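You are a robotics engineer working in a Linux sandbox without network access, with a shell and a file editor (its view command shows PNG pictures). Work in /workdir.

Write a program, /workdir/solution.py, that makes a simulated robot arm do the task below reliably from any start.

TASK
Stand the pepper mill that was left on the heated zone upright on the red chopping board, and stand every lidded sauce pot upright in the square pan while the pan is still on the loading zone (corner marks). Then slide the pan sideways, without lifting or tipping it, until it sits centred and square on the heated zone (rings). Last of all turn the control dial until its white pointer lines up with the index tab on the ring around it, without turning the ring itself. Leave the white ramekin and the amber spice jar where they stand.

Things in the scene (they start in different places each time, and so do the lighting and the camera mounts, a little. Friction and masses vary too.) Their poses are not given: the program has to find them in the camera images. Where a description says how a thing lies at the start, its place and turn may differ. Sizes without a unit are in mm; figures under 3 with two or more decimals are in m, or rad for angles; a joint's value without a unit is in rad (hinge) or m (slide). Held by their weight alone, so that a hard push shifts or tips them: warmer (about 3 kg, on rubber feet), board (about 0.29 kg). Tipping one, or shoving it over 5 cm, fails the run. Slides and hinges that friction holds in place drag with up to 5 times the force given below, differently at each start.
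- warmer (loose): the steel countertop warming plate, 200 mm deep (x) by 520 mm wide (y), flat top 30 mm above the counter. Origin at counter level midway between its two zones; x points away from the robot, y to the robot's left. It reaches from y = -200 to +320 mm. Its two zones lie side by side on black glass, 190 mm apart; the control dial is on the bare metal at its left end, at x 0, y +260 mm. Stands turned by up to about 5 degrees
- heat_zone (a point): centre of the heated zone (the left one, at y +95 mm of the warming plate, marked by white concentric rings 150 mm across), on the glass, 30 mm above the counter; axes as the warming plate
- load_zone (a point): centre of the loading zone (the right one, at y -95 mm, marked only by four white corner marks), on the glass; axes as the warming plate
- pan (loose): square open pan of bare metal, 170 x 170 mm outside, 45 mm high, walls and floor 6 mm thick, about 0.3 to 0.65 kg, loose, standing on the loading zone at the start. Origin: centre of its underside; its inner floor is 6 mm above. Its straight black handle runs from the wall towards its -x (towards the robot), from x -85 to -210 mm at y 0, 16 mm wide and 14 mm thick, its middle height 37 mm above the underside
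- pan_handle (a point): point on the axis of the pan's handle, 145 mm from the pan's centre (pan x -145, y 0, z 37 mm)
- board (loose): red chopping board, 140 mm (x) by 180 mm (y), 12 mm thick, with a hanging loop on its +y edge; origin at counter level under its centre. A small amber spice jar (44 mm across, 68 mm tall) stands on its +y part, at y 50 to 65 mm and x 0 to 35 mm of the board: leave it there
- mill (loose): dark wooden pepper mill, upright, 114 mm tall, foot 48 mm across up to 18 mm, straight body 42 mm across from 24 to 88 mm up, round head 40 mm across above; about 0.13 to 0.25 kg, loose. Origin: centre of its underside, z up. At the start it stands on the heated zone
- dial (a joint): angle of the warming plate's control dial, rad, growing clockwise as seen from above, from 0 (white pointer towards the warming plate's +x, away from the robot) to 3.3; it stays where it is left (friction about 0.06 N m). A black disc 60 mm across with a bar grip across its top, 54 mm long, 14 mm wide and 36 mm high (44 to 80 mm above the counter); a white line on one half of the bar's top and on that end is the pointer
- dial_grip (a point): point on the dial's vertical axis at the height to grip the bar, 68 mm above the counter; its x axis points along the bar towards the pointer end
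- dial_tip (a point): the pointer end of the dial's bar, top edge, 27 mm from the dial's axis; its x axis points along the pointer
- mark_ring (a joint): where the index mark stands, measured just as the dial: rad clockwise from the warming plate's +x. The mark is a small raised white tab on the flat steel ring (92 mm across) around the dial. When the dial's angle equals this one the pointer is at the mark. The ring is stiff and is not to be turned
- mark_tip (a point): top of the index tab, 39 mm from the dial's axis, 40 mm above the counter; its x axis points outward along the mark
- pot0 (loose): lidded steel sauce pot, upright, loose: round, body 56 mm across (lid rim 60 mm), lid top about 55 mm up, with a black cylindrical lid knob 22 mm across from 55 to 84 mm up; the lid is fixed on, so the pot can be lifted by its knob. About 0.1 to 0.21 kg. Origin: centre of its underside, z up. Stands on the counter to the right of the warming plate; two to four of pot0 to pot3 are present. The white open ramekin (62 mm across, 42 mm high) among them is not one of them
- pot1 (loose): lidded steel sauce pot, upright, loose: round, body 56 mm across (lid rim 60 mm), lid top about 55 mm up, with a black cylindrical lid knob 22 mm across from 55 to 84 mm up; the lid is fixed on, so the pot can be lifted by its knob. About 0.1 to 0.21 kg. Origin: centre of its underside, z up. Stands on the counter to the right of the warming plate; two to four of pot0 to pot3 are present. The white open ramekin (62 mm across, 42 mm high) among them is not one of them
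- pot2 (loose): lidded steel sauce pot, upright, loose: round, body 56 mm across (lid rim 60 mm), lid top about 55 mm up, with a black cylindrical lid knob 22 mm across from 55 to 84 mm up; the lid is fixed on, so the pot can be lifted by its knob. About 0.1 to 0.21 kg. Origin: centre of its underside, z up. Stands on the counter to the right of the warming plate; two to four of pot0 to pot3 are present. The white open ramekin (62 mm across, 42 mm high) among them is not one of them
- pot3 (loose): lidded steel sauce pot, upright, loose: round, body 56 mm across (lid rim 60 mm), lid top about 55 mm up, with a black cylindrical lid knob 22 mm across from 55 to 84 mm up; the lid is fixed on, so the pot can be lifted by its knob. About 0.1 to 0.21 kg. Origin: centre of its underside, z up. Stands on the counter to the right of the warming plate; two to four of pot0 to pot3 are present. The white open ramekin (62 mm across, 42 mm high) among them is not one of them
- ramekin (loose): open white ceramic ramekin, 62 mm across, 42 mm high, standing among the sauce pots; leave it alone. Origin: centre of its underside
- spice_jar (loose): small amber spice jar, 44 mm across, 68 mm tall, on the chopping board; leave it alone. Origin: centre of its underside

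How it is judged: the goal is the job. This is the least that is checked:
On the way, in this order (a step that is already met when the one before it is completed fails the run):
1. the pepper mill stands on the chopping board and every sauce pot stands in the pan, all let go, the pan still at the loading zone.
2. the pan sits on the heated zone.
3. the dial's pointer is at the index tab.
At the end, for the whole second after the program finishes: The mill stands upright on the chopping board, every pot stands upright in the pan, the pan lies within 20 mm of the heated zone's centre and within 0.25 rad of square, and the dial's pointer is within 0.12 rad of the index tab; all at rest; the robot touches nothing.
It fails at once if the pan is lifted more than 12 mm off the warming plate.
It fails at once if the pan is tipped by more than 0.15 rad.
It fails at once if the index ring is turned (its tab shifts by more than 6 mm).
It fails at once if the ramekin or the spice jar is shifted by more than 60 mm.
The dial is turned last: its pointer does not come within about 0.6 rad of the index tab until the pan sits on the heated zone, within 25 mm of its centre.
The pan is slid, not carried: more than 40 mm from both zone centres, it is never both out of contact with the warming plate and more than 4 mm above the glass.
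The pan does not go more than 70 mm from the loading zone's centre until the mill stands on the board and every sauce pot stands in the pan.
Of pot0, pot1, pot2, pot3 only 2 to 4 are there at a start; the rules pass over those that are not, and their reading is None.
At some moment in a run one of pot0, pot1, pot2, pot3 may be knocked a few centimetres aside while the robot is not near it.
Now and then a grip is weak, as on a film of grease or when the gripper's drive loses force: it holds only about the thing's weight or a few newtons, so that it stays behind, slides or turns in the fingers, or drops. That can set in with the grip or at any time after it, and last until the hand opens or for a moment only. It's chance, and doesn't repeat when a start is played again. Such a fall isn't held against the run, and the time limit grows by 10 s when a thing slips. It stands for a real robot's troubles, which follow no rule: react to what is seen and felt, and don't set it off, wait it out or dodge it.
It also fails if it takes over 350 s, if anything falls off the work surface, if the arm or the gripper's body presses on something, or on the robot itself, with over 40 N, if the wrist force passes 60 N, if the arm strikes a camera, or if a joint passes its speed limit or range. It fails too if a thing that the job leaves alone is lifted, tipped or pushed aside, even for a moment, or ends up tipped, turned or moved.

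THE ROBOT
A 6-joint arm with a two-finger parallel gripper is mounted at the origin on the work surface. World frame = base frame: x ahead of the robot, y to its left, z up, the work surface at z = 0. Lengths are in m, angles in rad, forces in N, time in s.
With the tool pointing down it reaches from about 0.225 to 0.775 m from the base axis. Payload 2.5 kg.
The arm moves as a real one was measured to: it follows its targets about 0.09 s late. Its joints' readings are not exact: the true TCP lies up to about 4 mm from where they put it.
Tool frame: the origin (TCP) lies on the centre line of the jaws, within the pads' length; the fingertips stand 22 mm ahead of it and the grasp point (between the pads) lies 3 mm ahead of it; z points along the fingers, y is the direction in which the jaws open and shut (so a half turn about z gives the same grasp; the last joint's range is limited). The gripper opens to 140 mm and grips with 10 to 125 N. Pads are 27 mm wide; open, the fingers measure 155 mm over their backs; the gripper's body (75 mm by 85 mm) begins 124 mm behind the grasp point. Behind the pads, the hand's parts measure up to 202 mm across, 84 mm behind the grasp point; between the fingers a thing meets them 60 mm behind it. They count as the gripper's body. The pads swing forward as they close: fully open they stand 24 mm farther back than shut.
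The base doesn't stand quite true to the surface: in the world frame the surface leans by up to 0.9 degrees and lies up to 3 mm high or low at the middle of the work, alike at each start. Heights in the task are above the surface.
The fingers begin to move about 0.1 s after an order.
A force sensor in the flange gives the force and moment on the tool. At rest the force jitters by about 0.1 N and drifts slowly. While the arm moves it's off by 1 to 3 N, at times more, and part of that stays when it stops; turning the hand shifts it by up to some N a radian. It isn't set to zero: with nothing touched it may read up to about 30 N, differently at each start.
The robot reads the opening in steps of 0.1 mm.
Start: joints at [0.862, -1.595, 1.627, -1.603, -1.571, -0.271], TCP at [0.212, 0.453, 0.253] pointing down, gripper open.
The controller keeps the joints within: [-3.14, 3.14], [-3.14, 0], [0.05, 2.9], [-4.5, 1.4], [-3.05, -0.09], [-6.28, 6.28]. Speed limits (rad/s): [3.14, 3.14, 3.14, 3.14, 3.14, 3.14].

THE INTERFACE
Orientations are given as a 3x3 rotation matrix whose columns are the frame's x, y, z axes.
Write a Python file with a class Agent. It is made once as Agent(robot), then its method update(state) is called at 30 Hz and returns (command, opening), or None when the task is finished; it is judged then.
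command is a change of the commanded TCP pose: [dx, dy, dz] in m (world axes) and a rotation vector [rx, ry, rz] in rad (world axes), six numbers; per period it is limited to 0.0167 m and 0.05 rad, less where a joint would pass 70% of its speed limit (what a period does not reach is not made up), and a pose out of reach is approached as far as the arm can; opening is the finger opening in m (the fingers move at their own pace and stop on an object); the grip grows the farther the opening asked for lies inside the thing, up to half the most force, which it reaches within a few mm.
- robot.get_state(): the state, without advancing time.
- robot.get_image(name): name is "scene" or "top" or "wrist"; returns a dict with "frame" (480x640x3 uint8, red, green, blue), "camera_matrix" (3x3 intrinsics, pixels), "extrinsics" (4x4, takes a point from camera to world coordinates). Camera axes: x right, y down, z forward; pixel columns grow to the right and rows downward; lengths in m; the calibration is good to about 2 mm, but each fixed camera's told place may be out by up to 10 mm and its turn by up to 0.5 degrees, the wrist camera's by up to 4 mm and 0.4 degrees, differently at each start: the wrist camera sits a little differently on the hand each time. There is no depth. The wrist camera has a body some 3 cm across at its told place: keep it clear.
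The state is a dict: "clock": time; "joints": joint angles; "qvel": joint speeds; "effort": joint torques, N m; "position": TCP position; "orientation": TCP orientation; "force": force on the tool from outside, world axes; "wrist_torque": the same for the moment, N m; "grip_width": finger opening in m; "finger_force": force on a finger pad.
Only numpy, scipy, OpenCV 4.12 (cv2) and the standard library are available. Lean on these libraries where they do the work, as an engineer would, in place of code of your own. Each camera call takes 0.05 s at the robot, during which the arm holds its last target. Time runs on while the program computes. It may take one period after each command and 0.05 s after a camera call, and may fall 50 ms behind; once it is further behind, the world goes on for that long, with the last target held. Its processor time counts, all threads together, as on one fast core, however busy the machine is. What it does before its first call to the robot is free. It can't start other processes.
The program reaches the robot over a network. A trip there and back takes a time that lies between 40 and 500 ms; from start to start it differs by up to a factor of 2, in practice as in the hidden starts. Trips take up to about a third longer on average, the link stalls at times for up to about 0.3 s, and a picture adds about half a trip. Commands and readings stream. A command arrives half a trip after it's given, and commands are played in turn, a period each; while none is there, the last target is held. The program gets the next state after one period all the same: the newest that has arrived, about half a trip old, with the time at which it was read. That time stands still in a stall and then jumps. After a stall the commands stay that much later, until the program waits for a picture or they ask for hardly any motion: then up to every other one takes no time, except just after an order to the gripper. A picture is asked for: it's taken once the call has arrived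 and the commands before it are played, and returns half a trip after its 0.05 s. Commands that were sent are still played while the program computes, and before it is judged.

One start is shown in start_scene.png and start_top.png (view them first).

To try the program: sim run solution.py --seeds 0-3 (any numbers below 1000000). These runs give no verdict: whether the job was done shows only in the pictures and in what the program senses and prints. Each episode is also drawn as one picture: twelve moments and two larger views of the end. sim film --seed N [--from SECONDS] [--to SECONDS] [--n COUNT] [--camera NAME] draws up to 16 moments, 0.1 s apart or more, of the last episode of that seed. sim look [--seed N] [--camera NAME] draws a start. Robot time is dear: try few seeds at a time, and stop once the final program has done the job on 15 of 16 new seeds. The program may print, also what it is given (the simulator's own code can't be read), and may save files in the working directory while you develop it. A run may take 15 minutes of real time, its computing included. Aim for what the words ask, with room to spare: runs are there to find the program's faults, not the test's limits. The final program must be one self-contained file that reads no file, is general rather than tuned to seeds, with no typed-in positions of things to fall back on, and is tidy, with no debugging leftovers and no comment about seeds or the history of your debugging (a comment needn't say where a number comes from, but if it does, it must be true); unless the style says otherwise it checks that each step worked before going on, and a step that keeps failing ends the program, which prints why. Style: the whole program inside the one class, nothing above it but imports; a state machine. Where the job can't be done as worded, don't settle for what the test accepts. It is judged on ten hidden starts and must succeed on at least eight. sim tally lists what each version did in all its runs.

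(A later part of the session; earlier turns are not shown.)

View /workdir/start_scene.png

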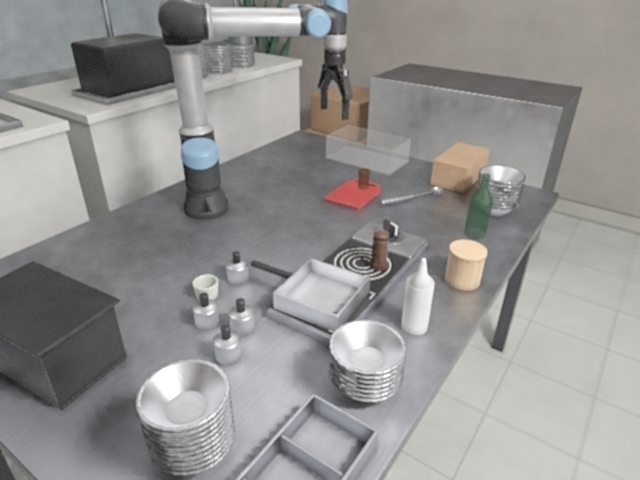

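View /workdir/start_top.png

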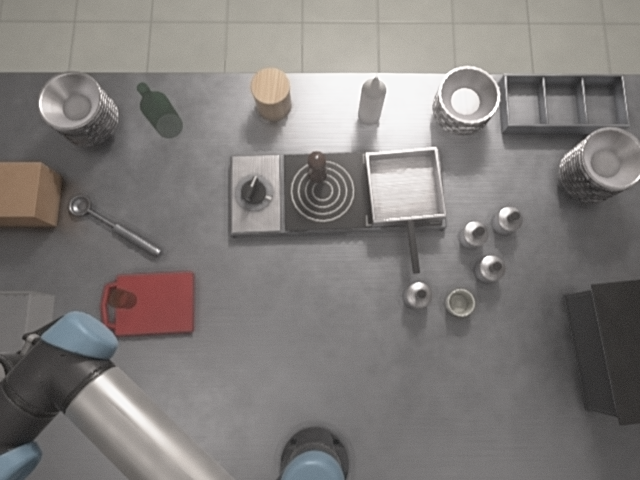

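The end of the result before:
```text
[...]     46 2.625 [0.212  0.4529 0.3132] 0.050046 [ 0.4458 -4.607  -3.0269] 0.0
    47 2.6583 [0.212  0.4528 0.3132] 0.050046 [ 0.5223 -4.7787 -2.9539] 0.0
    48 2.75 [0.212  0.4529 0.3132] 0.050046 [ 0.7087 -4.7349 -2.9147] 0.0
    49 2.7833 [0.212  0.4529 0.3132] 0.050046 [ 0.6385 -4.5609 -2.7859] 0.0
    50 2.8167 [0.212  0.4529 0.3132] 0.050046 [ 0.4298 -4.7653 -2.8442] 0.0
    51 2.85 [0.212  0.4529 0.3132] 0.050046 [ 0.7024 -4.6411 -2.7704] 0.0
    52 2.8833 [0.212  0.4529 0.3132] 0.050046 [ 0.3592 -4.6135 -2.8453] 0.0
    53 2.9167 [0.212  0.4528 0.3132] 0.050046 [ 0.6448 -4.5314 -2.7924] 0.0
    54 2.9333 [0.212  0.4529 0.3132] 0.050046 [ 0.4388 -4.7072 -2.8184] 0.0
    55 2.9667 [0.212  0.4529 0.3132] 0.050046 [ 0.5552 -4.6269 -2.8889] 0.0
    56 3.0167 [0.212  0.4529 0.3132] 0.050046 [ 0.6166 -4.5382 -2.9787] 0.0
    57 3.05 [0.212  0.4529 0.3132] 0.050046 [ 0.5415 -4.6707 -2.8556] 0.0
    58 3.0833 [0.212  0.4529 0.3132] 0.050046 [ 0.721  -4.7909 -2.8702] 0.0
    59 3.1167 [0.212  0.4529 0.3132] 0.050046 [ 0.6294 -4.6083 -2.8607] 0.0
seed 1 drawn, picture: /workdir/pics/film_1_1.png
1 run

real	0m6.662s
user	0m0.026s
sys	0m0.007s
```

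```bash
cd /workdir; cat > base.txt <<'E'
import numpy as np, pickle, time, os
from scipy.spatial.transform import Rotation as Rot
np.set_printoptions(precision=4,suppress=True)
class Agent:
    def __init__(s,r):
        s.r=r; s.g=s.run(); st=r.get_state(); s.p=st['position'].copy(); s.R=Rot.from_matrix(st['orientation']); s.o=0.14; s.log=[]
    def down(s,yaw): return Rot.from_euler('z',yaw)*Rot.from_euler('x',np.pi)
    def move(s,p,yaw,v=0.3):
        d=np.array(p)-s.p; rv=(s.down(yaw)*s.R.inv()).as_rotvec()
        n=int(max(np.linalg.norm(d)/v,np.linalg.norm(rv)/1.2,0.2)*1.6*30)+1
        u=(1-np.cos(np.linspace(0,np.pi,n+1)))/2
        for k in np.diff(u): yield np.r_[d*k,rv*k],s.o
        s.p=np.array(p,float); s.R=s.down(yaw)
    def wait(s,t):
        for i in range(int(t*30)): yield np.zeros(6),s.o
    def snap(s,n='wrist'):
        if n=='wrist': yield from s.wait(0.3)
        im=s.r.get_image(n); im['state']=s.r.get_state(); im['name']=n; im['cmd']=s.p.copy(); s.log.append(im)
    def save(s,tag):
        k=int(abs(s.log[0]['extrinsics'][0,3])*1e6)
        pickle.dump(s.log,open(f'/workdir/d/{tag}_{k}.pkl','wb')); print(tag,k)
    def update(s,st):
        s.s=st
        return next(s.g,None)
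E
cp base.txt probe1.py; cat >> probe1.py <<'E'
    def run(s):
        yield from s.snap('top'); yield from s.snap('scene'); yield from s.snap()
        for p,yaw in [((0.55,0.12,0.2),np.pi/2),((0.55,0.05,0.17),0),((0.55,-0.12,0.17),0),((0.42,-0.35,0.22),0),((0.45,-0.35,0.15),-np.pi/2)]:
            yield from s.move(p,yaw); yield from s.snap()
            print(s.log[-1]['state']['position']-s.p,s.log[-1]['state']['force'],s.log[-1]['state']['clock'])
        s.o=0.0
        yield from s.wait(1); yield from s.snap()
        s.save('a')
E
time sim run probe1.py --seeds 0-5
```

```text
seed 0: ran (18.22 s)
  peaks (forces smoothed over 0.04 s; joint_speed as a share of its limit): {'wrist_N': 1.89, 'joint_speed': 0.38}
  printed:
    [-0.  0.  0.] [ 0.051   5.1949 -8.422 ] 5.075
    [0. 0. 0.] [ 6.8339  2.5684 -8.4052] 8.05
    [-0.  0.  0.] [ 6.0964  1.7112 -8.5213] 9.775
    [0. 0. 0.] [ 6.4934  1.9511 -8.3882] 12.05
    [0. 0. 0.] [ 2.5906 -4.451  -8.0295] 14.9417
    a 250167
seed 1: ran (17.38 s)
  peaks (forces smoothed over 0.04 s; joint_speed as a share of its limit): {'wrist_N': 2.02, 'joint_speed': 0.38}
  printed:
    [-0.  0. -0.] [ 0.8406 -3.339  -2.4421] 4.675
    [ 0. -0.  0.] [-2.8956 -4.9276 -1.8873] 7.5167
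    [ 0. -0.  0.] [-2.6541 -4.6289 -1.8656] 9.175
    [-0. -0. -0.] [-2.1921 -4.4802 -2.3607] 11.3333
    [-0. -0.  0.] [-3.8958 -0.3367 -2.1922] 14.1583
    a 227637
seed 2: ran (17.66 s)
  peaks (forces smoothed over 0.04 s; joint_speed as a share of its limit): {'wrist_N': 2.76, 'joint_speed': 0.38}
  printed:
    [0. 0. 0.] [ 0.2885 -0.6407 -6.4418] 4.7333
    [-0.  0. -0.] [-1.5324 -1.7745 -6.8336] 7.6583
    [0. 0. 0.] [-1.1359 -2.0234 -7.3204] 9.35
    [0. 0. 0.] [-0.9064 -2.3833 -7.0427] 11.5833
    [0. 0. 0.] [-2.2456 -1.0951 -7.0494] 14.4167
    a 242530
seed 3: ran (18.32 s)
  peaks (forces smoothed over 0.04 s; joint_speed as a share of its limit): {'wrist_N': 2.55, 'joint_speed': 0.38}
  printed:
    [ 0. -0.  0.] [1.2916 0.8069 0.0703] 5.0583
    [0. 0. 0.] [ 2.9404 -0.7447  0.2757] 7.9667
    [ 0.  0. -0.] [ 2.3648 -0.5113 -0.0662] 9.7583
    [ 0. -0. -0.] [ 2.5582 -0.8077 -0.2958] 12.0333
    [ 0. -0. -0.] [ 0.5451 -1.375   0.2436] 14.9333
    a 255094
seed 4: ran (16.64 s)
  peaks (forces smoothed over 0.04 s; joint_speed as a share of its limit): {'wrist_N': 2.01, 'joint_speed': 0.38}
  printed:
    [0. 0. 0.] [-5.5158 -1.11   -1.5806] 4.4833
    [ 0. -0. -0.] [-5.5026  2.0692 -1.4996] 7.2083
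    [ 0.  0. -0.] [-5.9539  2.4844 -2.0561] 8.7667
    [0. 0. 0.] [-6.0316  2.6484 -1.5104] 10.8667
    [0. 0. 0.] [-2.6878  3.0541 -0.9858] 13.5583
    a 229506
seed 5: ran (16.72 s)
  peaks (forces smoothed over 0.04 s; joint_speed as a share of its limit): {'wrist_N': 2.39, 'joint_speed': 0.38}
  printed:
    [ 0. -0.  0.] [ 0.1992 -6.111  -1.0367] 4.575
    [ 0. -0.  0.] [ 3.022  -5.8186 -1.3307] 7.2917
    [ 0. -0. -0.] [ 3.1196 -5.9013 -1.199 ] 8.8583
    [-0. -0. -0.] [ 3.1134 -6.3091 -0.841 ] 10.925
    [-0.  0. -0.] [ 3.0058 -9.2511 -1.1699] 13.7083
    a 239707
seed 0 drawn, picture: /workdir/pics/film_7_0.png
seed 1 drawn, picture: /workdir/pics/film_7_1.png
seed 2 drawn, picture: /workdir/pics/film_7_2.png
seed 3 drawn, picture: /workdir/pics/film_7_3.png
seed 4 drawn, picture: /workdir/pics/film_7_4.png
seed 5 drawn, picture: /workdir/pics/film_7_5.png
6 run

real	0m36.003s
user	0m0.024s
sys	0m0.018s
```

```bash
cd /workdir; cat > lib.py <<'E'
import numpy as np,cv2,pickle,glob
np.set_printoptions(precision=4,suppress=True,linewidth=160)
A=[pickle.load(open(f'd/a_{k}.pkl','rb')) for k in (250167,227637,242530,255094,229506,239707)] 
def mont(ims,n,f='m.png',bgr=False):
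    ims=[i if i.ndim==3 else cv2.cvtColor(i,cv2.COLOR_GRAY2RGB) for i in ims]
    while len(ims)%n: ims.append(ims[0]*0)
    m=np.vstack([np.hstack(ims[i:i+n]) for i in range(0,len(ims),n)])
    cv2.imwrite(f,m if bgr else m[...,::-1])
E
python3 -c "
from lib import *
mont([a['frame'] for a in A[0][3:9]],3,'m.png')
mont([a['frame'] for a in A[2][3:9]],3,'m2.png')
for a in A:
  print(a[3]['camera_matrix'].ravel()[[0,2,5]],a[0]['camera_matrix'].ravel()[[0,2,5]])
  for i in (3,6):
    st=a[i]['state'];T=np.eye(4);T[:3,:3]=st['orientation'];T[:3,3]=st['position'];print((np.linalg.inv(T)@a[i]['extrinsics'])[:3].ravel())
"
```

View /workdir/m.png

View /workdir/m2.png

```text
[444.7535 310.5911 245.1783] [507.2546 326.4081 234.8592]
[ 0.0007 -0.9774 -0.2113  0.0709  1.      0.0009 -0.0004 -0.012   0.0006 -0.2113  0.9774 -0.2025]
[ 0.0007 -0.9774 -0.2112  0.0709  1.      0.0008 -0.0004 -0.012   0.0006 -0.2112  0.9774 -0.2025]
[444.7535 310.5911 245.1783] [507.2546 326.4081 234.8592]
[ 0.0007 -0.9774 -0.2112  0.0709  1.      0.0008 -0.0004 -0.012   0.0006 -0.2112  0.9774 -0.2025]
[ 0.0007 -0.9774 -0.2112  0.0709  1.      0.0008 -0.0004 -0.012   0.0006 -0.2112  0.9774 -0.2025]
[444.7535 310.5911 245.1783] [507.2546 326.4081 234.8592]
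[ 0.0007 -0.9774 -0.2113  0.0709  1.      0.0008 -0.0004 -0.012   0.0006 -0.2113  0.9774 -0.2025]
[ 0.0006 -0.9774 -0.2113  0.0709  1.      0.0007 -0.0004 -0.012   0.0006 -0.2113  0.9774 -0.2024]
[444.7535 310.5911 245.1783] [507.2546 326.4081 234.8592]
[ 0.0007 -0.9774 -0.2112  0.0709  1.      0.0008 -0.0005 -0.012   0.0006 -0.2112  0.9774 -0.2024]
[ 0.0007 -0.9774 -0.2112  0.0709  1.      0.0008 -0.0004 -0.012   0.0006 -0.2112  0.9774 -0.2025]
[444.7535 310.5911 245.1783] [507.2546 326.4081 234.8592]
[ 0.0007 -0.9774 -0.2113  0.0709  1.      0.0009 -0.0004 -0.012   0.0006 -0.2113  0.9774 -0.2025]
[ 0.0007 -0.9774 -0.2113  0.0709  1.      0.0008 -0.0004 -0.012   0.0006 -0.2113  0.9774 -0.2025]
[444.7535 310.5911 245.1783] [507.2546 326.4081 234.8592]
[ 0.0007 -0.9774 -0.2112  0.0709  1.      0.0008 -0.0005 -0.012   0.0006 -0.2112  0.9774 -0.2024]
[ 0.0006 -0.9774 -0.2112  0.0709  1.      0.0007 -0.0004 -0.012   0.0006 -0.2112  0.9774 -0.2024]
```

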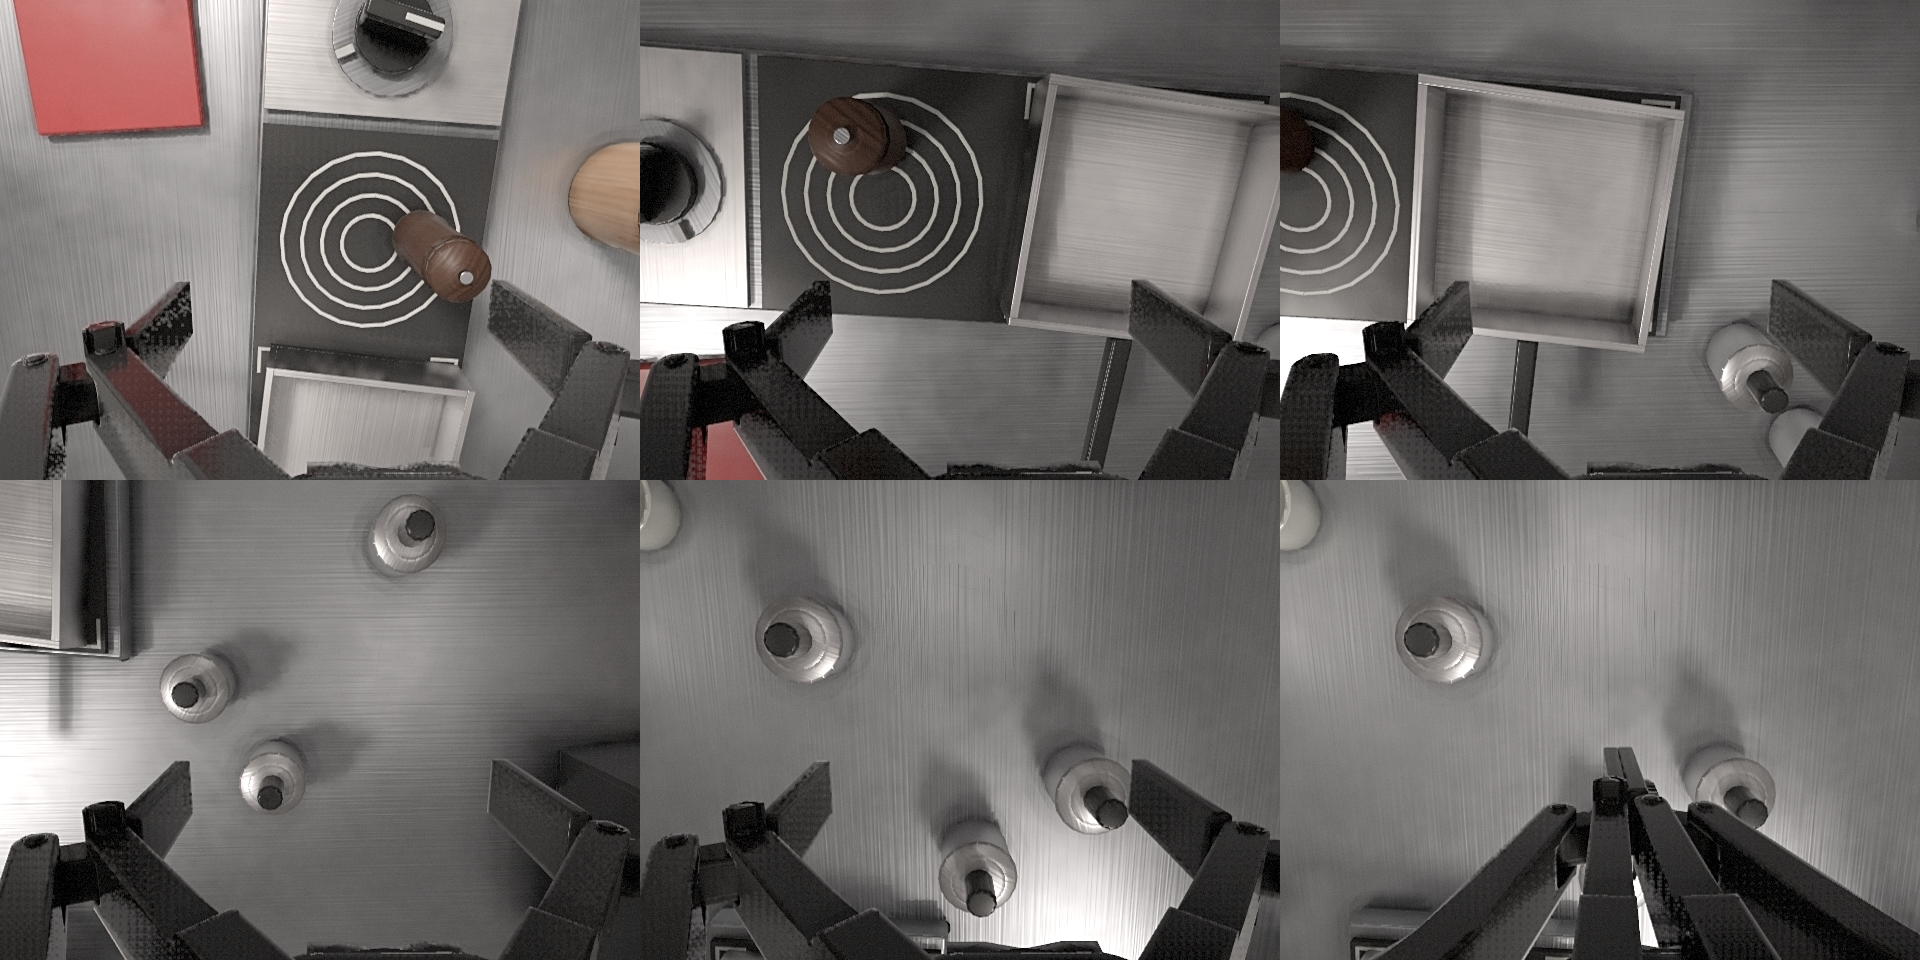

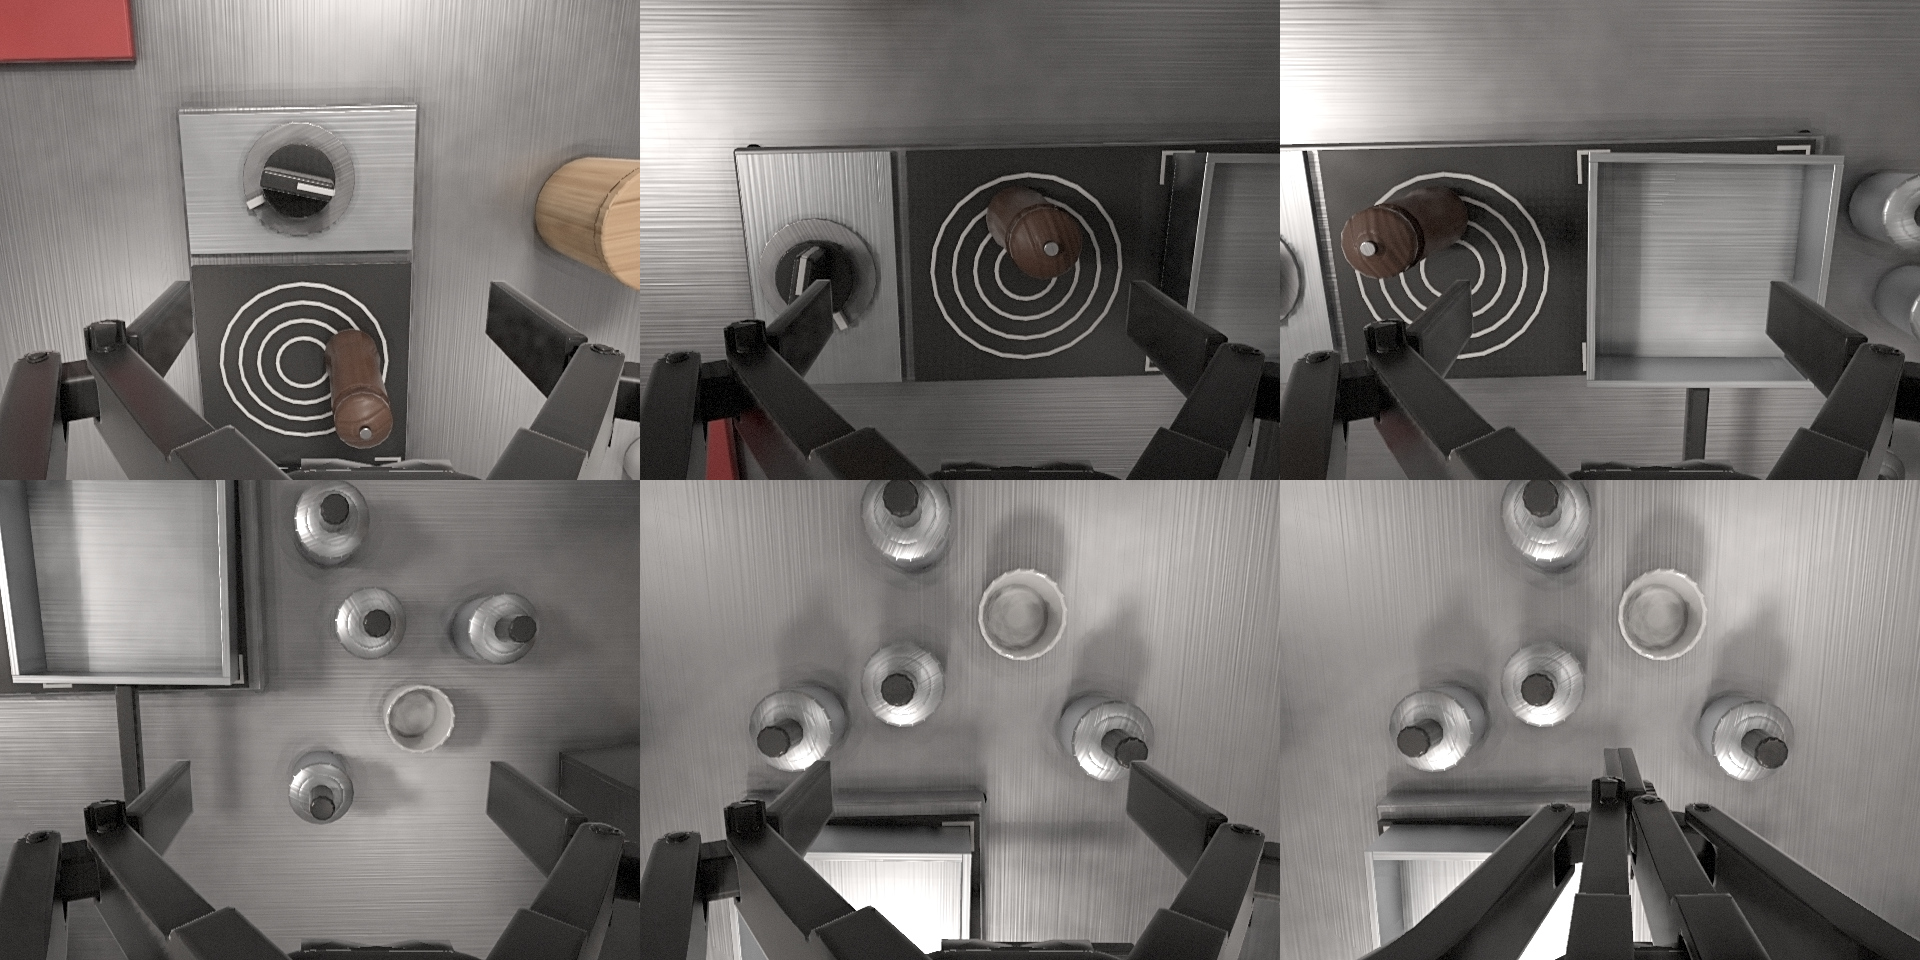

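```bash
cd /workdir; python3 -c "
from lib import *
mont([a[i]['frame'] for i in (3,5,6) for a in (A[1],A[3],A[4],A[5])],4,'m.png')
def rect(im,z,c,h,res):
    K=im['camera_matrix'];T=np.linalg.inv(im['extrinsics']);n=int(2*h/res)
    M=np.array([[0,-res,c[0]+h],[-res,0,c[1]+h],[0,0,z],[0,0,1]])
    return cv2.warpPerspective(im['frame'],K@T[:3]@M,(n,n),flags=cv2.INTER_CUBIC|cv2.WARP_INVERSE_MAP)
mont([rect(a[0],0.05,(0.5,-0.15),0.45,0.0014) for a in A],3,'m2.png')
"
```

View /workdir/m.png

View /workdir/m2.png

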